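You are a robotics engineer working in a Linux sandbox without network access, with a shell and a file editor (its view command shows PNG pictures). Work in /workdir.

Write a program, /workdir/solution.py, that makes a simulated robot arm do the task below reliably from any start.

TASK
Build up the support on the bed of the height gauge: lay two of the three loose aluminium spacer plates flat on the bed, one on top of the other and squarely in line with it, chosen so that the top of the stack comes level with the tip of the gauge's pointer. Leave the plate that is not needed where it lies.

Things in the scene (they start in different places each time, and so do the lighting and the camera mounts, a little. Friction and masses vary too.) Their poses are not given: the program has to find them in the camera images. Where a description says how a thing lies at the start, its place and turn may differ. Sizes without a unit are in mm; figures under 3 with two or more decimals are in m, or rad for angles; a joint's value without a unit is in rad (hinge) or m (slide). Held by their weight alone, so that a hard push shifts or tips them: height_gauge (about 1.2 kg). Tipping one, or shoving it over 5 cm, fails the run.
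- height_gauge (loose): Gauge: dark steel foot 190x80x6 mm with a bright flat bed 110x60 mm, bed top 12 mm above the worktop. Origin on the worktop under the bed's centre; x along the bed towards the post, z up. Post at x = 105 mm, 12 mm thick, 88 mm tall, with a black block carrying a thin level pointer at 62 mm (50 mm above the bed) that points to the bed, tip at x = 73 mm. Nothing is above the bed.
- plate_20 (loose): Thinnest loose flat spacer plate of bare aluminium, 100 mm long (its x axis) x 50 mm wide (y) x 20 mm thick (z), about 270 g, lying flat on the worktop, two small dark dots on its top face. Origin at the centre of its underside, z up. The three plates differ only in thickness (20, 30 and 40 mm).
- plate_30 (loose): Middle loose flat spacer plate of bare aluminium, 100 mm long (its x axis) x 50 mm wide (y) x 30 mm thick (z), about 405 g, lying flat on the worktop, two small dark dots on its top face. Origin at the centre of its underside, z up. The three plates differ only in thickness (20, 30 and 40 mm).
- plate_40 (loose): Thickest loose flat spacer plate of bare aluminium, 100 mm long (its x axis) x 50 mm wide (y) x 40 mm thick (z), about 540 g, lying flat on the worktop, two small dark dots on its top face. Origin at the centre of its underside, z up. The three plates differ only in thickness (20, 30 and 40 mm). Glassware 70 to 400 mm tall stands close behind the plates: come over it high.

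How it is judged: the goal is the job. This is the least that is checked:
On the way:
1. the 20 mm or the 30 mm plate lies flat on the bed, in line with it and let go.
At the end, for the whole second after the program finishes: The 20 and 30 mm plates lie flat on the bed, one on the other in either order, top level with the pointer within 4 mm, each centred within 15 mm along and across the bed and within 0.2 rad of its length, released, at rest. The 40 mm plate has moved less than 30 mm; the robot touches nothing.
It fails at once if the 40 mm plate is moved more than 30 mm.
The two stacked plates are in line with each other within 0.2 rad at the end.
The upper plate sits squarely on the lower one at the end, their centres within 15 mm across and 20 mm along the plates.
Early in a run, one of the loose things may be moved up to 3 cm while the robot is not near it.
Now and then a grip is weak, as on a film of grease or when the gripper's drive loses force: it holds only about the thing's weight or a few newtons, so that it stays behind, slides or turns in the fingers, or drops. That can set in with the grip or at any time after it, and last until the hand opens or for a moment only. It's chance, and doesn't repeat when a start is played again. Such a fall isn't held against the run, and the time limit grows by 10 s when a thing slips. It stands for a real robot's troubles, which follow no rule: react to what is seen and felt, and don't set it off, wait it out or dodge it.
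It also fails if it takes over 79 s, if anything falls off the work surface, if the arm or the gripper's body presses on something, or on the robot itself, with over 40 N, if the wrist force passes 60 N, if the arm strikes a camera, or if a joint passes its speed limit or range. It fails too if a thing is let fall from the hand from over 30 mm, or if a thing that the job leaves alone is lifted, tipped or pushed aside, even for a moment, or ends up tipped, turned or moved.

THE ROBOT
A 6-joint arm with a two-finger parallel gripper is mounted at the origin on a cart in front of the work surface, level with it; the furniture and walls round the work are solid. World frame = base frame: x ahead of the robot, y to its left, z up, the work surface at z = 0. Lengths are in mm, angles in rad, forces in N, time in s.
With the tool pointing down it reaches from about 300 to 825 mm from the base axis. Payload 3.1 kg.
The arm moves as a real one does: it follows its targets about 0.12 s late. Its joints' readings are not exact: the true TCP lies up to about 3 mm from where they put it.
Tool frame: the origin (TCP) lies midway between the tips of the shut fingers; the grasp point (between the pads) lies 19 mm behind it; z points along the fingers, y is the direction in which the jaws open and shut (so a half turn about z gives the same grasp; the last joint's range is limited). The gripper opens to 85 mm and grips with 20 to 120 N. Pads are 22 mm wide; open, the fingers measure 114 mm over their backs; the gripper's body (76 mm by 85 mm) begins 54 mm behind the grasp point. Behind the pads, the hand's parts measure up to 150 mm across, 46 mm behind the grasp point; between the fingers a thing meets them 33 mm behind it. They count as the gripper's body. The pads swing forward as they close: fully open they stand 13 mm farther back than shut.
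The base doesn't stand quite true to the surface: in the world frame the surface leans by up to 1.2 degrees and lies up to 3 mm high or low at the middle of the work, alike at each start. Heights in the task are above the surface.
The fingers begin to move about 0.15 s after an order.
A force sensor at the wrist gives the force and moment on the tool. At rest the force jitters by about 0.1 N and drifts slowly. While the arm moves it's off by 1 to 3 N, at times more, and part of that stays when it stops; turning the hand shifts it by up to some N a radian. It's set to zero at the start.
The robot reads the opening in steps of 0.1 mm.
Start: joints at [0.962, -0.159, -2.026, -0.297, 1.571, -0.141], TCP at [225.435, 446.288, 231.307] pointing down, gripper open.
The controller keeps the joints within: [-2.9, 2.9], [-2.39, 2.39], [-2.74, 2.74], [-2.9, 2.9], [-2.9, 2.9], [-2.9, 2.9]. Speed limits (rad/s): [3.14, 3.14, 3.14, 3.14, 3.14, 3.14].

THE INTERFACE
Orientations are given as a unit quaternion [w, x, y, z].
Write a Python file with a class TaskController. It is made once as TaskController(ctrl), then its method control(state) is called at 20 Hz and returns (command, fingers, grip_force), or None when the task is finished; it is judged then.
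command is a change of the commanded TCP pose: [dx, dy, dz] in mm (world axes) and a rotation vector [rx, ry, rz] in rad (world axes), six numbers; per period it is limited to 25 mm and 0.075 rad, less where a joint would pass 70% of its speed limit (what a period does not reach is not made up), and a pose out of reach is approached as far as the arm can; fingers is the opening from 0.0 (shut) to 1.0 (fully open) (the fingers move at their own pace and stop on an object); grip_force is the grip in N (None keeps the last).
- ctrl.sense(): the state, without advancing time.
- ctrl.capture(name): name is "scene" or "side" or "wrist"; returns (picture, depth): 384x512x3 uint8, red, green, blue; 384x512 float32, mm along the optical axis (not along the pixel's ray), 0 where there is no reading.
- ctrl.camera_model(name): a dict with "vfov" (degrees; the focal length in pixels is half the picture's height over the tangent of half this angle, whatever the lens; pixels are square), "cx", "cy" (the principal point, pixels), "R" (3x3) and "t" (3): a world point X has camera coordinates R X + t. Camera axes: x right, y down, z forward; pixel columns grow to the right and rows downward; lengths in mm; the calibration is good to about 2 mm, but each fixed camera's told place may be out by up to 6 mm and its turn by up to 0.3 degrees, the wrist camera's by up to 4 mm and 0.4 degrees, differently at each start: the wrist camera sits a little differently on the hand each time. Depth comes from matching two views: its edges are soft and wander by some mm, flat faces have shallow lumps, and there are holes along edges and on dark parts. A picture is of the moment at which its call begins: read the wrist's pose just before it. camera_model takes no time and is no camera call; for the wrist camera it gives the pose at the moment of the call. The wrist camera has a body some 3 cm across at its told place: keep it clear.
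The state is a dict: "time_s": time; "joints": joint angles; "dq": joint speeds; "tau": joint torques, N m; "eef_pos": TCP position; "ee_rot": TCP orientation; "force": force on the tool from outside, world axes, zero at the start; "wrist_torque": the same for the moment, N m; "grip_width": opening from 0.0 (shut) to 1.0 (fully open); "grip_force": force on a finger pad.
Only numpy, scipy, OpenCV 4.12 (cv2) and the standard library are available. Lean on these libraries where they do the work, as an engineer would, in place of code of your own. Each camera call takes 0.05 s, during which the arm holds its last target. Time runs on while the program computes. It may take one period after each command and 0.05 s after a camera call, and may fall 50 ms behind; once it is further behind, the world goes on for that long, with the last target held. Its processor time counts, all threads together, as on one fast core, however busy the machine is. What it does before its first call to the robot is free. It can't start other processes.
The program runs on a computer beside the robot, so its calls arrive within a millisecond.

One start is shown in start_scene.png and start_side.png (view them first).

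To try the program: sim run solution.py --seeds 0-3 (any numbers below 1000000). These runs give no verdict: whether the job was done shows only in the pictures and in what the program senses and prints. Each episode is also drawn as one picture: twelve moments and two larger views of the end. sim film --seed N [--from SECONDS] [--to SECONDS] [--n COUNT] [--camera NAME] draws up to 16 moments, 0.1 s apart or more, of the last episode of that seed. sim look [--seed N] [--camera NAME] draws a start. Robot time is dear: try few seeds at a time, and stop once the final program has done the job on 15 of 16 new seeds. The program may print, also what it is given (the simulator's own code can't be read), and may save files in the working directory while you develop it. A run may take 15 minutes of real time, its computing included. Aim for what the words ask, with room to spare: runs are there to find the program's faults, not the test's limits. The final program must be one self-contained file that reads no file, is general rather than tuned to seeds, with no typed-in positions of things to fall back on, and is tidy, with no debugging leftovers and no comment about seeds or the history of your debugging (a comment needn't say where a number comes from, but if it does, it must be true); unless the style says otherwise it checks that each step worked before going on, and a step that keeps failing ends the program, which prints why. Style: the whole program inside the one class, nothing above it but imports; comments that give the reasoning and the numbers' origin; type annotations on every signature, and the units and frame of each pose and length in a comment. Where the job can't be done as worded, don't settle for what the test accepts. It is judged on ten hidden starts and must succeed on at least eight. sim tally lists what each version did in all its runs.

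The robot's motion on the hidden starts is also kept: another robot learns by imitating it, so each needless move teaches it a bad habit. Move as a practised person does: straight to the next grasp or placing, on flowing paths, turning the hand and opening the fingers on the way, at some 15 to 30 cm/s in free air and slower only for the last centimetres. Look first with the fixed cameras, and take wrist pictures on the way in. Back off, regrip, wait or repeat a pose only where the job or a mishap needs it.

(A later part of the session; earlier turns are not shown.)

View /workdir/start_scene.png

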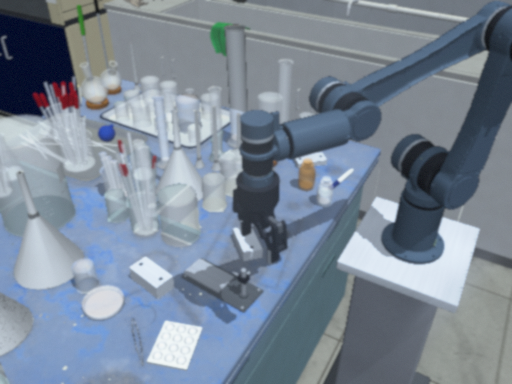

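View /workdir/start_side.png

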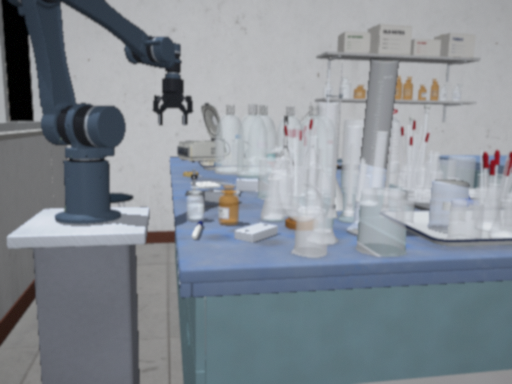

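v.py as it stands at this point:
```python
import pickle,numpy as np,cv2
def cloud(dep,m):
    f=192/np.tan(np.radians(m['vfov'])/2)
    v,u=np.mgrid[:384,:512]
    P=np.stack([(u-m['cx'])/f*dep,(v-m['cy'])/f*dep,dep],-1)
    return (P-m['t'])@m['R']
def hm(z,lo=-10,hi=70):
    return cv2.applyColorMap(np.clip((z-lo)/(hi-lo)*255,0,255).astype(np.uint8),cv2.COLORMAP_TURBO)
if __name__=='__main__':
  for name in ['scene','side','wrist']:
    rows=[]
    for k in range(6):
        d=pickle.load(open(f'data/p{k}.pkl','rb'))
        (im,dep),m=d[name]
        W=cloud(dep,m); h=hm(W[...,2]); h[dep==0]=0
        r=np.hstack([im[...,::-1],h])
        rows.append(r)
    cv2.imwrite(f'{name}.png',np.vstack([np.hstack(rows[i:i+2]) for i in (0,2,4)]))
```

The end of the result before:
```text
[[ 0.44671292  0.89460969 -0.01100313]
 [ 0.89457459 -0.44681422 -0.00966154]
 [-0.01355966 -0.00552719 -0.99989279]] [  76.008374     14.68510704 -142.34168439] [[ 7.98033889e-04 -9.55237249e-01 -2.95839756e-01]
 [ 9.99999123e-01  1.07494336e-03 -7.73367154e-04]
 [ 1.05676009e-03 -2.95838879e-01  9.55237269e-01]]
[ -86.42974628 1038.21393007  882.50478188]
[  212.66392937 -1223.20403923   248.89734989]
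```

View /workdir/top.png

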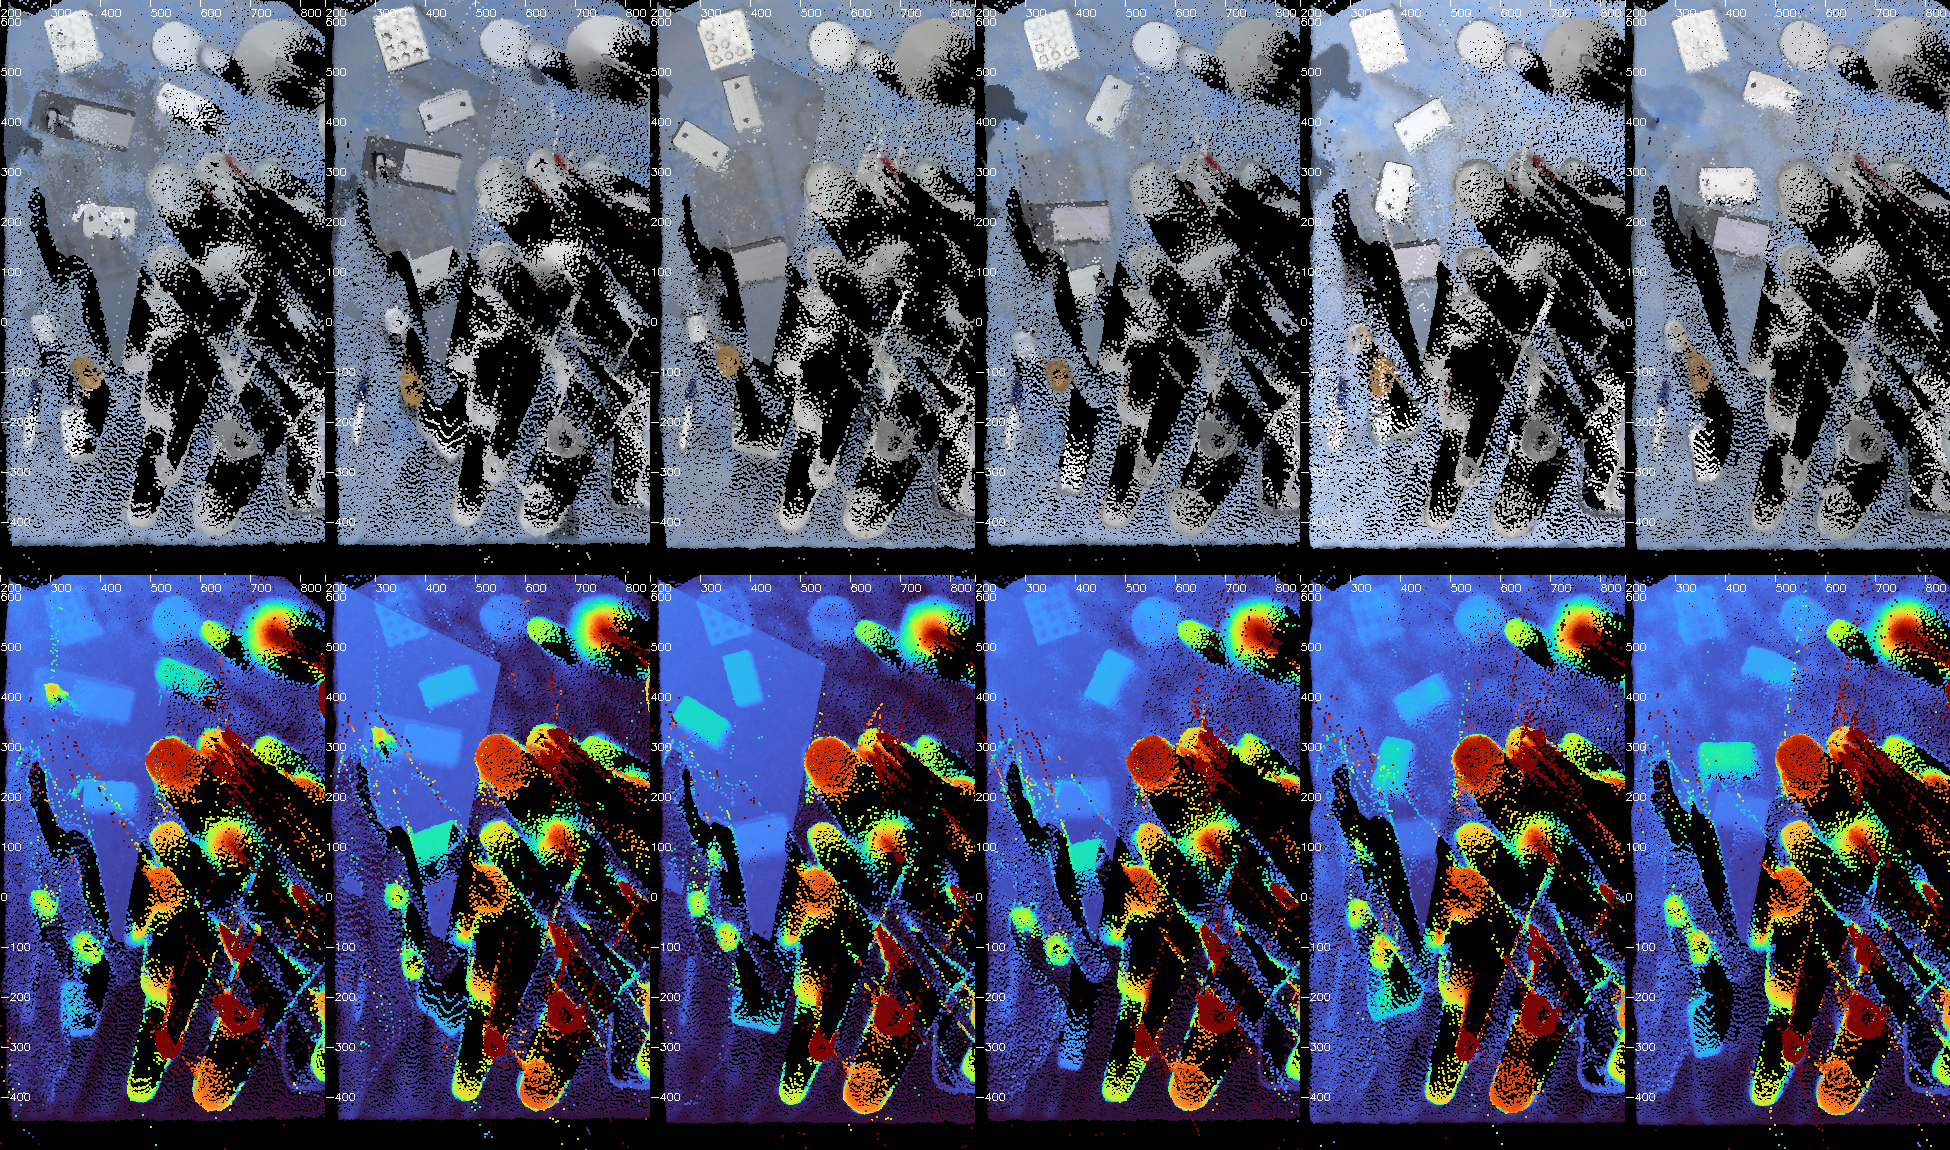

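```bash
cd /workdir; cat > probe2.py <<'E'
import numpy as np, pickle
class TaskController:
    def __init__(self, ctrl):
        self.c=ctrl; self.log=[]; self.fr=[]; self.g=self.run(); self.f=1.0
        self.s=ctrl.sense(); self.p=np.r_[self.s['eef_pos'],1.1076]
    def cap(self,n):
        s=self.c.sense();m=self.c.camera_model(n);self.fr.append((n,s,self.c.capture(n),m))
    def mv(self,q,n,caps=()):
        a=self.p.copy()
        for i in range(1,n+1):
            u=i/n;u=u*u*(3-2*u);p=a+(np.array(q)-a)*u;d=p-self.p;self.p=p
            yield [d[0],d[1],d[2],0,0,d[3]]
            if i in caps:self.cap('wrist')
    def run(self):
        self.f=0.0
        yield from self.mv([350,350,25,0.5],30,(10,20))
        self.cap('wrist');self.cap('scene')
        for i in range(6): yield [0]*6
        f0=self.s['force'][2]
        for i in range(60):
            if self.s['force'][2]-f0>4:break
            self.p[2]-=.6
            yield [0,0,-.6,0,0,0]
        for i in range(8): yield [0]*6
        self.f=0.82
        yield from self.mv([350,350,170,0.5],16)
        self.cap('wrist')
        yield from self.mv([380,-260,170,0.0],60,range(6,61,6))
        for i in range(10): yield [0]*6
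        self.cap('wrist');self.cap('scene');self.cap('side')
    def control(self,s):
        self.s=s
        c=next(self.g,None)
        self.log.append((s,self.p.copy()))
        if c is None:
            pickle.dump((self.log,self.fr),open('/workdir/probe2.pkl','wb'));return None
        return c,self.f,40
E
sim run probe2.py --seeds 3; cat > a.py <<'E'
from v import *
from scipy.spatial.transform import Rotation as Ro
log,fr=pickle.load(open('probe2.pkl','rb'))
np.set_printoptions(precision=2,suppress=True,linewidth=200)
for s,p in log:
    R=Ro.from_quat(s['ee_rot'],scalar_first=True).as_matrix()
    print('%.2f'%s['time_s'],p,s['eef_pos'],'%.3f'%np.arctan2(R[1,0],R[0,0]),s['force'],'%.1f %.1f'%(s['grip_width']*85,s['grip_force']),s['joints'][[0,5]])
o=[]
for n,s,(im,dep),m in fr:
    h=hm(cloud(dep,m)[...,2]);h[dep==0]=0
    o.append(np.hstack([im[...,::-1],h]))
o=[o[i] for i in (2,3,7,9,11,13,16,17)]
cv2.imwrite('a.png',np.vstack([np.hstack(o[i:i+2]) for i in range(0,8,2)]))
E
python3 a.py
```

View /workdir/a.png

```text
seed 3: ran (10.95 s)
  peaks (forces smoothed over 0.04 s; joint_speed as a share of its limit): {'wrist_N': 35.8, 'joint_speed': 0.35}
seed 3 drawn, picture: /workdir/pics/film_7_3.png
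1 run
0.00 [220.82 444.2  225.41   1.11] [220.4  444.51 226.07] 1.108 [0. 0. 0.] 85.0 0.0 [ 0.97 -0.14]
0.05 [222.05 443.3  223.5    1.1 ] [220.45 444.49 226.09] 1.108 [ 0.21 -0.13  0.08] 85.0 0.0 [ 0.97 -0.14]
0.10 [224.03 441.86 220.44   1.09] [220.41 444.5  226.08] 1.108 [-0.07 -0.06 -0.04] 85.0 0.0 [ 0.97 -0.14]
0.15 [226.7  439.91 216.3    1.08] [220.94 444.74 226.37] 1.107 [-0.91  0.07 -0.37] 85.0 0.0 [ 0.97 -0.14]
0.20 [230.   437.51 211.17   1.06] [223.21 445.13 227.43] 1.101 [ 0.05 -0.06  1.91] 79.5 0.0 [ 0.96 -0.14]
0.25 [233.88 434.68 205.16   1.04] [225.76 444.32 226.28] 1.091 [-0.67  0.64  0.19] 72.8 0.0 [ 0.96 -0.13]
0.30 [238.27 431.47 198.33   1.02] [229.02 442.45 223.36] 1.078 [-0.8   0.67 -0.08] 66.0 0.0 [ 0.95 -0.13]
0.35 [243.13 427.93 190.8    1.  ] [232.79 440.1  218.7 ] 1.063 [-0.53  0.2  -0.23] 58.7 0.0 [ 0.94 -0.12]
0.40 [248.39 424.09 182.64   0.98] [236.73 437.2  212.65] 1.045 [-0.35  0.36 -0.09] 51.3 0.0 [ 0.93 -0.11]
0.45 [254.   420.01 173.94   0.95] [241.14 434.07 205.96] 1.024 [-0.38 -0.3  -0.05] 43.7 0.0 [ 0.92 -0.1 ]
0.50 [259.89 415.71 164.79   0.92] [246.01 430.66 198.62] 1.002 [-0.98 -1.11  0.71] 36.0 0.0 [ 0.91 -0.09]
0.60 [266.02 411.24 155.29   0.89] [255.48 422.67 183.51] 0.958 [-0.33  0.05 -1.25] 20.2 0.0 [ 0.88 -0.08]
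0.65 [272.32 406.65 145.52   0.86] [260.4  420.51 179.43] 0.940 [0.53 0.34 1.66] 12.2 0.0 [ 0.87 -0.07]
0.70 [278.73 401.97 135.57   0.83] [264.52 418.17 172.71] 0.919 [0.5  0.72 1.26] 4.6 0.0 [ 0.86 -0.06]
0.75 [285.2  397.25 125.53   0.8 ] [268.67 414.64 163.44] 0.896 [-1.76  0.88  0.47] 0.1 0.0 [ 0.85 -0.04]
0.80 [291.67 392.54 115.49   0.77] [275.4  409.78 153.83] 0.866 [-0.02  0.42 -1.41] 0.0 0.0 [ 0.84 -0.03]
0.85 [298.08 387.86 105.55   0.74] [281.61 405.34 144.04] 0.837 [ 0.33  2.37 -0.64] 0.0 0.0 [ 0.82 -0.02]
0.90 [304.38 383.27  95.78   0.71] [287.88 400.8  134.05] 0.808 [ 0.27  1.4  -0.79] 0.0 0.0 [ 0.8 -0. ]
0.95 [310.51 378.8   86.27   0.69] [294.42 396.07 124.02] 0.777 [ 0.29  0.02 -0.45] 0.0 0.0 [0.79 0.01]
1.00 [316.4  374.5   77.13   0.66] [300.8  391.45 114.08] 0.747 [-0.08  0.53 -0.51] 0.0 0.0 [0.77 0.02]
1.05 [322.01 370.41  68.43   0.63] [307.13 386.87 104.3 ] 0.718 [-0.07  0.49 -1.65] 0.0 0.0 [0.76 0.04]
1.15 [327.27 366.58  60.27   0.61] [318.   377.12  87.05] 0.666 [-0.77 -0.74 -2.45] 0.0 0.0 [0.73 0.06]
1.20 [332.12 363.03  52.73   0.58] [324.05 374.21  82.81] 0.645 [ 0.62 -0.3   0.8 ] 0.0 0.0 [0.71 0.07]
1.25 [336.52 359.83  45.91   0.56] [328.71 371.48  76.36] 0.624 [ 0.02 -0.29  1.22] 0.0 0.0 [0.7  0.08]
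1.30 [340.4  357.    39.89   0.55] [332.43 368.3   68.37] 0.604 [-0.05 -0.69 -0.4 ] 0.0 0.0 [0.69 0.09]
1.35 [343.7  354.59  34.77   0.53] [336.29 365.42  60.9 ] 0.584 [-0.2  -0.65  0.88] 0.0 0.0 [0.68 0.1 ]
1.40 [346.37 352.65  30.63   0.52] [340.13 362.64  54.04] 0.565 [ 0.22 -0.42 -0.5 ] 0.0 0.0 [0.67 0.11]
1.45 [348.35 351.2   27.56   0.51] [343.87 359.8   47.87] 0.547 [ 1.22 -0.51 -0.11] 0.0 0.0 [0.67 0.12]
1.50 [349.58 350.31  25.66   0.5 ] [347.29 357.2   42.58] 0.531 [-0.18 -0.17 -1.32] 0.0 0.0 [0.66 0.13]
1.55 [350.  350.   25.    0.5] [350.06 355.11  38.27] 0.517 [ 0.56 -1.26 -0.7 ] 0.0 0.0 [0.65 0.13]
1.60 [350.  350.   25.    0.5] [352.31 353.53  35.02] 0.507 [-0.05 -0.62  0.52] 0.0 0.0 [0.65 0.14]
1.75 [350.  350.   25.    0.5] [355.11 351.55  31.14] 0.496 [ 0.23 -0.39  0.06] 0.0 0.0 [0.64 0.14]
1.80 [350.  350.   25.    0.5] [355.09 351.66  30.89] 0.495 [ 0.09 -0.23 -0.12] 0.0 0.0 [0.64 0.14]
1.85 [350.  350.   25.    0.5] [354.96 351.82  30.74] 0.496 [ 0.03 -0.43 -0.01] 0.0 0.0 [0.64 0.14]
1.90 [350.  350.   25.    0.5] [354.71 352.08  30.62] 0.496 [ 0.1  -0.43 -0.32] 0.0 0.0 [0.64 0.14]
1.95 [350.  350.   25.    0.5] [354.33 352.42  30.51] 0.497 [ 0.26 -0.64 -0.05] 0.0 0.0 [0.64 0.14]
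2.00 [350.  350.   24.4   0.5] [353.94 352.78  30.43] 0.498 [-0.53  0.46 -0.05] 0.0 0.0 [0.64 0.14]
2.05 [350.  350.   23.8   0.5] [354.24 352.51  30.37] 0.497 [ 0.26 -0.33 -0.1 ] 0.0 0.0 [0.64 0.14]
2.10 [350.  350.   23.2   0.5] [354.2  352.65  30.2 ] 0.498 [-0.32  0.04 -0.  ] 0.0 0.0 [0.64 0.14]
2.15 [350.  350.   22.6   0.5] [354.36 352.51  29.75] 0.497 [-0.08 -0.19 -0.01] 0.0 0.0 [0.64 0.14]
2.20 [350.  350.   22.    0.5] [354.53 352.42  29.23] 0.497 [ 0.   -0.02 -0.22] 0.0 0.0 [0.64 0.14]
2.25 [350.  350.   21.4   0.5] [354.71 352.33  28.68] 0.497 [ 0.11 -0.01 -0.05] 0.0 0.0 [0.64 0.14]
2.30 [350.  350.   20.8   0.5] [354.88 352.28  28.13] 0.496 [ 0.26 -0.21 -0.13] 0.0 0.0 [0.64 0.14]
2.35 [350.  350.   20.2   0.5] [355.03 352.24  27.57] 0.496 [ 0.16  0.04 -0.1 ] 0.0 0.0 [0.64 0.14]
2.40 [350.  350.   19.6   0.5] [355.17 352.23  27.03] 0.496 [-0.04 -0.24  0.35] 0.0 0.0 [0.64 0.14]
2.45 [350.  350.   19.    0.5] [355.25 352.19  26.47] 0.496 [-0.    0.03  0.2 ] 0.0 0.0 [0.64 0.14]
2.50 [350.  350.   18.4   0.5] [355.12 351.85  25.6 ] 0.496 [-0.02 -0.44 -0.32] 0.0 0.0 [0.64 0.14]
2.55 [350.  350.   17.8   0.5] [355.03 351.74  24.88] 0.495 [-0.17 -0.22 -0.02] 0.0 0.0 [0.64 0.14]
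2.60 [350.  350.   17.2   0.5] [355.05 351.73  24.3 ] 0.495 [ 0.1  -0.06 -0.34] 0.0 0.0 [0.64 0.14]
2.65 [350.  350.   16.6   0.5] [355.06 351.72  23.7 ] 0.495 [ 0.27  0.08 -0.4 ] 0.0 0.0 [0.64 0.14]
2.70 [350.  350.   16.    0.5] [355.07 351.71  23.11] 0.495 [ 0.07 -0.03 -0.46] 0.0 0.0 [0.64 0.14]
2.75 [350.  350.   15.4   0.5] [355.07 351.71  22.51] 0.495 [ 0.11 -0.12 -0.16] 0.0 0.0 [0.64 0.14]
2.80 [350.  350.   14.8   0.5] [355.09 351.71  21.92] 0.495 [ 0.15 -0.34 -0.25] 0.0 0.0 [0.64 0.14]
2.85 [350.  350.   14.2   0.5] [355.08 351.71  21.32] 0.495 [ 0.34 -0.21 -0.02] 0.0 0.0 [0.64 0.14]
2.90 [350.  350.   13.6   0.5] [355.08 351.71  20.72] 0.495 [-0.01 -0.14 -0.26] 0.0 0.0 [0.64 0.14]
2.95 [350.  350.   13.    0.5] [355.08 351.71  20.12] 0.495 [-0.03 -0.18 -0.25] 0.0 0.0 [0.64 0.14]
3.00 [350.  350.   12.4   0.5] [355.09 351.72  19.53] 0.495 [-0.01 -0.16 -0.19] 0.0 0.0 [0.64 0.14]
3.05 [350.  350.   11.8   0.5] [355.09 351.72  18.93] 0.495 [ 0.03 -0.28 -0.12] 0.0 0.0 [0.64 0.14]
3.10 [350.  350.   11.2   0.5] [355.09 351.72  18.33] 0.495 [-0.28 -0.22 -0.2 ] 0.0 0.0 [0.64 0.14]
3.15 [350.  350.   10.6   0.5] [355.09 351.72  17.73] 0.495 [-0.01 -0.07 -0.11] 0.0 0.0 [0.64 0.14]
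3.20 [350.  350.   10.    0.5] [355.09 351.72  17.13] 0.495 [ 0.09 -0.18 -0.13] 0.0 0.0 [0.64 0.14]
3.25 [350.  350.    9.4   0.5] [355.09 351.72  16.53] 0.495 [ 0.2  -0.26 -0.21] 0.0 0.0 [0.64 0.14]
3.30 [350.  350.    8.8   0.5] [355.09 351.72  15.93] 0.495 [ 0.18 -0.23 -0.15] 0.0 0.0 [0.64 0.14]
3.35 [350.  350.    8.2   0.5] [355.09 351.72  15.33] 0.495 [-0.04 -0.28 -0.21] 0.0 0.0 [0.64 0.14]
3.40 [350.  350.    7.6   0.5] [355.09 351.72  14.73] 0.495 [-0.07 -0.23 -0.24] 0.0 0.0 [0.64 0.14]
3.45 [350.  350.    7.    0.5] [355.08 351.73  14.13] 0.495 [-0.21 -0.13 -0.1 ] 0.0 0.0 [0.64 0.14]
3.50 [350.  350.    6.4   0.5] [355.09 351.72  13.53] 0.495 [-0.03 -0.24 -0.06] 0.0 0.0 [0.64 0.14]
3.55 [350.  350.    5.8   0.5] [355.09 351.72  12.92] 0.495 [-0.1   0.14  0.08] 0.0 0.0 [0.64 0.14]
3.60 [350.  350.    5.2   0.5] [355.08 351.71  12.32] 0.495 [-0.15 -0.05  0.02] 0.0 0.0 [0.64 0.14]
3.65 [350.  350.    4.6   0.5] [355.09 351.72  11.73] 0.495 [ 0.12 -0.29 -0.04] 0.0 0.0 [0.64 0.14]
3.70 [350.  350.    4.    0.5] [355.09 351.72  11.13] 0.495 [ 0.08 -0.12 -0.15] 0.0 0.0 [0.64 0.14]
3.75 [350.  350.    3.4   0.5] [355.09 351.73  10.54] 0.495 [-0.07  0.05 -0.04] 0.0 0.0 [0.64 0.14]
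3.80 [350.  350.    2.8   0.5] [355.09 351.72   9.93] 0.495 [ 0.21  0.15 -0.13] 0.0 0.0 [0.64 0.14]
3.85 [350.  350.    2.2   0.5] [355.09 351.72   9.33] 0.495 [-0.08 -0.19 -0.09] 0.0 0.0 [0.64 0.14]
3.90 [350.  350.    1.6   0.5] [355.09 351.72   8.73] 0.495 [ 0.12 -0.04  0.03] 0.0 0.0 [0.64 0.14]
3.95 [350.  350.    1.    0.5] [355.09 351.72   8.13] 0.495 [ 0.18 -0.05 -0.03] 0.0 0.0 [0.64 0.14]
4.00 [350.  350.    0.4   0.5] [355.08 351.72   7.53] 0.495 [ 0.15 -0.22  0.09] 0.0 0.0 [0.64 0.14]
4.05 [350.  350.   -0.2   0.5] [355.09 351.72   6.92] 0.495 [-0.02 -0.18  0.08] 0.0 0.0 [0.64 0.14]
4.10 [350.  350.   -0.8   0.5] [355.09 351.71   6.32] 0.495 [-0.01 -0.09  0.06] 0.0 0.0 [0.64 0.14]
4.15 [350.  350.   -1.4   0.5] [355.09 351.72   5.73] 0.495 [ 0.22 -0.17 -0.21] 0.0 0.0 [0.64 0.14]
4.20 [350.  350.   -2.    0.5] [355.09 351.72   5.13] 0.495 [ 0.5  -0.08 -0.09] 0.0 0.0 [0.64 0.14]
4.25 [350.  350.   -2.    0.5] [355.15 351.81   4.88] 0.496 [-5.76 -4.93  9.17] -0.0 4.6 [0.64 0.14]
4.30 [350.  350.   -2.    0.5] [355.21 351.88   4.81] 0.496 [-14.5  -11.58  23.19] 0.0 11.6 [0.64 0.14]
4.35 [350.  350.   -2.    0.5] [355.23 351.89   4.78] 0.496 [-17.48 -13.63  26.61] 0.0 13.3 [0.64 0.14]
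4.40 [350.  350.   -2.    0.5] [355.23 351.9    4.78] 0.496 [-18.09 -14.18  27.8 ] 0.0 13.8 [0.64 0.14]
4.45 [350.  350.   -2.    0.5] [355.23 351.9    4.78] 0.496 [-18.32 -14.24  27.79] 0.0 13.8 [0.64 0.14]
4.50 [350.  350.   -2.    0.5] [355.23 351.89   4.78] 0.496 [-18.25 -14.1   27.48] 0.0 13.7 [0.64 0.14]
4.55 [350.  350.   -2.    0.5] [355.23 351.89   4.78] 0.496 [-18.19 -14.09  27.48] 0.0 13.7 [0.64 0.14]
4.60 [350.  350.   -2.    0.5] [355.24 351.89   4.78] 0.496 [-18.13 -14.19  27.46] 0.0 13.7 [0.64 0.14]
4.65 [350.   350.    -0.07   0.5 ] [355.24 351.9    4.79] 0.496 [-18.16 -14.07  27.41] 0.0 13.7 [0.64 0.14]
4.70 [350.   350.     5.39   0.5 ] [355.23 351.9    4.78] 0.496 [-18.18 -14.    27.53] 0.0 13.7 [0.64 0.14]
4.75 [350.   350.    13.87   0.5 ] [355.22 351.89   4.79] 0.496 [-17.47 -13.55  26.42] 0.0 13.3 [0.64 0.14]
4.80 [350.   350.    24.87   0.5 ] [354.94 351.49   5.21] 0.495 [ 0.8   1.31 -1.55] -0.0 0.0 [0.64 0.14]
4.85 [350.   350.    37.89   0.5 ] [354.02 350.26   8.02] 0.494 [-0.19  0.56 -3.3 ] 5.9 0.0 [0.64 0.14]
4.90 [350.   350.    52.42   0.5 ] [353.56 349.89  14.99] 0.494 [-0.17  0.61 -1.35] 13.2 0.0 [0.64 0.14]
4.95 [350.   350.    67.96   0.5 ] [352.39 349.05  23.82] 0.494 [-1.12  0.11 -1.16] 20.8 0.0 [0.64 0.14]
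5.00 [350.  350.   84.    0.5] [351.56 348.49  34.85] 0.494 [-0.21 -0.73 -1.73] 28.2 0.0 [0.64 0.14]
5.05 [350.   350.   100.04   0.5 ] [351.79 348.75  48.68] 0.495 [ 0.13 -0.87 -1.3 ] 35.6 0.0 [0.64 0.14]
5.10 [350.   350.   115.58   0.5 ] [352.22 349.21  63.9 ] 0.495 [-0.27 -1.45 -0.61] 43.0 0.0 [0.64 0.14]
5.15 [350.   350.   130.11   0.5 ] [352.44 349.68  79.62] 0.495 [ 0.54 -0.21  0.24] 50.4 0.0 [0.64 0.14]
5.20 [350.   350.   143.12   0.5 ] [352.72 350.01  95.45] 0.495 [-0.61 -0.5  -0.27] 57.8 0.0 [0.64 0.14]
5.25 [350.   350.   154.13   0.5 ] [353.08 350.23 110.92] 0.495 [ 0.82 -1.97  0.57] 65.0 0.0 [0.64 0.14]
5.30 [350.   350.   162.61   0.5 ] [353.34 350.44 125.51] 0.495 [ 0.74 -0.19 -0.53] 69.4 0.0 [0.64 0.14]
5.35 [350.   350.   168.07   0.5 ] [353.54 350.61 138.69] 0.495 [0.86 0.11 1.08] 69.7 0.0 [0.64 0.14]
5.40 [350.  350.  170.    0.5] [353.73 350.7  149.98] 0.495 [0.33 0.31 1.23] 69.7 0.0 [0.64 0.14]
5.45 [350.02 349.5  170.     0.5 ] [353.83 350.83 158.86] 0.495 [ 0.35 -0.17  1.38] 69.7 0.0 [0.64 0.14]
5.55 [350.1  348.01 170.     0.5 ] [353.72 350.74 167.76] 0.495 [ 0.43 -0.19  0.02] 69.7 0.0 [0.64 0.14]
5.60 [350.22 345.58 170.     0.5 ] [353.45 350.44 169.  ] 0.495 [ 0.02  0.16 -0.12] 69.7 0.0 [0.64 0.14]
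5.65 [350.38 342.23 170.     0.49] [353.5  349.76 169.9 ] 0.494 [0.2  0.22 0.04] 69.7 0.0 [0.64 0.14]
5.70 [350.59 338.   170.     0.49] [354.04 348.69 171.21] 0.492 [-0.49  0.7  -0.35] 69.7 0.0 [0.64 0.14]
5.75 [350.84 332.92 170.     0.49] [355.46 347.29 173.74] 0.488 [ 0.2   0.51 -0.14] 69.7 0.0 [0.63 0.14]
5.80 [351.13 327.03 170.     0.48] [357.09 345.09 176.63] 0.486 [0.24 0.4  0.53] 69.7 0.0 [0.63 0.14]
5.90 [351.46 320.36 170.     0.48] [357.47 337.66 176.99] 0.481 [-0.39  0.24 -0.18] 69.7 0.0 [0.61 0.13]
5.95 [351.82 312.94 170.     0.47] [357.06 334.3  176.58] 0.479 [-0.19  1.06 -0.11] 69.7 0.0 [0.61 0.13]
6.00 [352.22 304.81 170.     0.46] [357.11 329.13 176.31] 0.475 [-0.73  0.21 -0.61] 69.7 0.0 [0.6  0.12]
6.05 [352.66 296.01 170.     0.46] [357.2  322.83 176.11] 0.471 [-0.54 -0.17  0.41] 69.7 0.0 [0.59 0.12]
6.10 [353.12 286.56 170.     0.45] [357.45 315.55 176.  ] 0.465 [ 0.28 -0.3  -0.07] 69.7 0.0 [0.58 0.11]
6.15 [353.61 276.5  170.     0.44] [357.8  307.55 175.98] 0.458 [-0.44 -0.39 -0.56] 69.7 0.0 [0.56 0.1 ]
6.25 [354.14 265.87 170.     0.43] [359.57 291.7  176.29] 0.443 [0.04 0.31 0.38] 69.7 0.0 [0.53 0.09]
6.30 [354.69 254.69 170.     0.42] [359.88 285.26 176.08] 0.438 [-0.11  0.64 -0.05] 69.7 0.0 [0.52 0.08]
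6.35 [355.26 243.   170.     0.41] [359.28 277.99 175.84] 0.435 [ 0.04  1.27 -0.79] 69.7 0.0 [0.5  0.07]
6.40 [355.86 230.84 170.     0.4 ] [359.29 268.96 175.89] 0.428 [ 0.14  2.7  -1.33] 69.7 0.0 [0.49 0.06]
6.45 [356.48 218.24 170.     0.39] [360.05 257.98 175.98] 0.419 [ 0.53 -0.36 -0.36] 69.7 0.0 [0.46 0.04]
6.50 [357.12 205.23 170.     0.38] [360.55 246.71 176.06] 0.409 [-0.19 -0.55  0.24] 69.7 0.0 [0.44 0.03]
6.60 [357.78 191.85 170.     0.37] [363.09 224.   176.37] 0.387 [ 0.77 -0.55  1.58] 69.7 0.0 [0.39 0.  ]
6.65 [358.45 178.13 170.     0.36] [363.99 214.62 176.23] 0.379 [ 0.71  1.3  -0.94] 69.7 0.0 [ 0.37 -0.01]
6.70 [359.14 164.11 170.     0.35] [363.85 204.87 176.15] 0.373 [-0.06  1.15 -0.58] 69.7 0.0 [ 0.35 -0.03]
6.75 [359.85 149.81 170.     0.34] [363.32 194.69 176.21] 0.368 [0.52 1.42 0.36] 69.7 0.0 [ 0.32 -0.05]
6.80 [360.56 135.28 170.     0.32] [364.01 181.77 176.32] 0.357 [ 0.92 -0.46 -0.82] 69.7 0.0 [ 0.29 -0.07]
6.85 [361.28 120.54 170.     0.31] [364.8  167.86 176.37] 0.345 [-0.05  0.23 -0.94] 69.7 0.0 [ 0.26 -0.09]
6.95 [362.02 105.64 170.     0.3 ] [367.04 141.09 176.6 ] 0.318 [ 0.34  0.09 -0.53] 69.7 0.0 [ 0.19 -0.13]
7.00 [362.76  90.6  170.     0.29] [367.7  130.5  176.45] 0.308 [ 1.04  0.26 -0.46] 69.7 0.0 [ 0.16 -0.15]
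7.05 [363.5   75.45 170.     0.27] [367.19 122.13 176.37] 0.305 [ 0.75  1.24 -0.12] 69.7 0.0 [ 0.14 -0.17]
7.10 [364.25  60.24 170.     0.26] [367.35 110.11 176.44] 0.298 [ 0.51  3.12 -0.56] 69.7 0.0 [ 0.11 -0.19]
7.15 [365.    45.   170.     0.25] [368.61  93.92 176.52] 0.283 [ 1.53 -0.23 -1.92] 69.7 0.0 [ 0.06 -0.22]
7.20 [365.75  29.76 170.     0.24] [369.37  78.93 176.53] 0.270 [-0.12 -0.45 -0.68] 69.7 0.0 [ 0.02 -0.25]
7.30 [366.5   14.55 170.     0.23] [370.88  49.99 176.61] 0.240 [ 1.21 -1.9  -0.54] 69.7 0.0 [-0.05 -0.29]
7.35 [367.24  -0.6  170.     0.21] [370.98  42.56 176.49] 0.238 [-0.41 -0.19  0.03] 69.7 0.0 [-0.07 -0.31]
7.40 [367.98 -15.64 170.     0.2 ] [371.29  33.77 176.51] 0.236 [-0.26  9.8  -0.93] 69.7 0.0 [-0.1  -0.34]
7.45 [368.72 -30.54 170.     0.19] [372.22  17.72 176.59] 0.220 [ 0.4  -0.04  0.26] 69.7 0.0 [-0.14 -0.36]
7.50 [369.44 -45.28 170.     0.18] [372.61   2.57 176.54] 0.207 [ 1.55 -0.34 -0.1 ] 69.7 0.0 [-0.18 -0.39]
7.55 [370.15 -59.81 170.     0.16] [372.51 -11.95 176.16] 0.195 [ 0.98 -0.53  0.07] 69.7 0.0 [-0.22 -0.42]
7.65 [370.86 -74.11 170.     0.15] [369.66 -40.54 172.25] 0.166 [ -4.44 -15.22  -0.36] 69.7 0.0 [-0.29 -0.46]
7.70 [371.55 -88.13 170.     0.14] [370.68 -45.24 171.94] 0.166 [-0.    0.38 -0.38] 69.7 0.0 [-0.31 -0.48]
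7.75 [ 372.22 -101.85  170.      0.13] [371.47 -54.67 171.87] 0.162 [-0.65  2.63 -0.22] 69.7 0.0 [-0.34 -0.5 ]
7.80 [ 372.88 -115.23  170.      0.12] [371.8  -69.85 171.93] 0.146 [-1.13 -2.31  0.46] 69.7 0.0 [-0.37 -0.52]
7.85 [ 373.52 -128.24  170.      0.11] [372.37 -83.99 172.03] 0.133 [-0.63 -2.12  0.32] 69.7 0.0 [-0.41 -0.54]
7.90 [ 374.14 -140.84  170.      0.1 ] [372.98 -97.49 172.08] 0.122 [-0.99 -0.76  1.58] 69.7 0.0 [-0.44 -0.56]
8.00 [ 374.74 -153.    170.      0.09] [ 372.39 -123.08  172.04] 0.097 [ -6.43 -12.56  -0.01] 69.7 0.0 [-0.49 -0.59]
8.05 [ 375.31 -164.69  170.      0.08] [ 374.18 -127.65  172.07] 0.098 [-0.14 -0.5   0.07] 69.7 0.0 [-0.51 -0.6 ]
8.10 [ 375.86 -175.87  170.      0.07] [ 375.73 -134.87  172.09] 0.096 [-0.44  0.75  0.16] 69.7 0.0 [-0.52 -0.62]
8.15 [ 376.39 -186.5   170.      0.06] [ 375.66 -147.78  172.16] 0.082 [-0.32 -0.8   0.43] 69.7 0.0 [-0.55 -0.63]
8.20 [ 376.88 -196.56  170.      0.05] [ 375.88 -159.93  172.27] 0.070 [-1.24 -1.14 -0.37] 69.7 0.0 [-0.57 -0.65]
8.25 [ 377.34 -206.01  170.      0.04] [ 376.15 -171.45  172.3 ] 0.060 [-0.91  0.25 -0.2 ] 69.7 0.0 [-0.6  -0.66]
8.35 [ 377.78 -214.81  170.      0.04] [ 375.39 -191.74  172.32] 0.041 [-2.99 -5.26 -0.16] 69.7 0.0 [-0.64 -0.68]
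8.40 [ 378.18 -222.94  170.      0.03] [ 377.75 -195.71  172.87] 0.042 [-0.5 -0.7  0.3] 69.7 0.0 [-0.64 -0.68]
8.45 [ 378.54 -230.36  170.      0.02] [ 380.52 -200.59  173.58] 0.044 [0.46 0.68 0.09] 69.7 0.0 [-0.65 -0.69]
8.50 [ 378.87 -237.03  170.      0.02] [ 381.56 -208.75  173.98] 0.036 [ 0.51 -0.78  0.64] 69.7 0.0 [-0.66 -0.7 ]
8.55 [ 379.16 -242.92  170.      0.01] [ 381.51 -217.5   173.89] 0.027 [ 0.65 -0.39 -0.38] 69.7 0.0 [-0.68 -0.71]
8.60 [ 379.41 -248.    170.      0.01] [ 381.64 -225.72  173.92] 0.019 [ 0.29 -0.15  0.21] 69.7 0.0 [-0.69 -0.71]
8.70 [ 379.62 -252.23  170.      0.01] [ 380.54 -240.54  174.46] 0.006 [-2.75 -4.29 -0.12] 69.7 0.0 [-0.72 -0.72]
8.75 [ 379.78 -255.58  170.      0.  ] [ 382.89 -241.77  174.6 ] 0.006 [ 0.23  0.36 -0.44] 69.7 0.0 [-0.72 -0.73]
8.80 [ 379.9  -258.01  170.      0.  ] [ 384.24 -244.33  174.69] 0.007 [-0.04  0.2  -0.23] 69.7 0.0 [-0.72 -0.73]
8.85 [ 379.98 -259.5   170.      0.  ] [ 385.34 -247.15  174.81] 0.007 [-0.04 -0.02 -0.24] 69.7 0.0 [-0.73 -0.73]
8.90 [ 380. -260.  170.    0.] [ 385.92 -250.12  174.91] 0.005 [ 0.53 -0.59 -0.54] 69.7 0.0 [-0.73 -0.73]
8.95 [ 380. -260.  170.    0.] [ 385.93 -253.03  174.95] 0.002 [ 0.41 -0.49 -0.14] 69.7 0.0 [-0.73 -0.74]
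9.05 [ 380. -260.  170.    0.] [ 385.28 -256.86  174.99] -0.003 [ 0.18  0.06 -0.49] 69.7 0.0 [-0.74 -0.74]
9.10 [ 380. -260.  170.    0.] [ 384.93 -257.85  175.03] -0.005 [ 0.34 -0.2  -0.3 ] 69.7 0.0 [-0.74 -0.74]
9.15 [ 380. -260.  170.    0.] [ 384.78 -258.31  175.07] -0.006 [ 0.05 -0.43 -0.19] 69.7 0.0 [-0.74 -0.74]
9.20 [ 380. -260.  170.    0.] [ 384.85 -258.32  175.13] -0.006 [ 0.1  -0.11 -0.28] 69.7 0.0 [-0.74 -0.74]
9.25 [ 380. -260.  170.    0.] [ 384.85 -258.39  175.16] -0.006 [-0.18 -0.25 -0.13] 69.7 0.0 [-0.74 -0.74]
9.30 [ 380. -260.  170.    0.] [ 384.89 -258.37  175.19] -0.006 [ 0.14  0.07 -0.05] 69.7 0.0 [-0.74 -0.74]
9.35 [ 380. -260.  170.    0.] [ 384.76 -258.57  175.21] -0.006 [-0.23 -0.27 -0.17] 69.7 0.0 [-0.74 -0.74]
9.40 [ 380. -260.  170.    0.] [ 384.77 -258.57  175.22] -0.006 [-0.06 -0.12 -0.16] 69.7 0.0 [-0.74 -0.74]
9.45 [ 380. -260.  170.    0.] [ 384.74 -258.62  175.22] -0.006 [-0.07 -0.34 -0.13] 69.7 0.0 [-0.74 -0.74]
9.50 [ 380. -260.  170.    0.] [ 384.73 -258.63  175.22] -0.006 [ 0.02 -0.29 -0.07] 69.7 0.0 [-0.74 -0.74]
```

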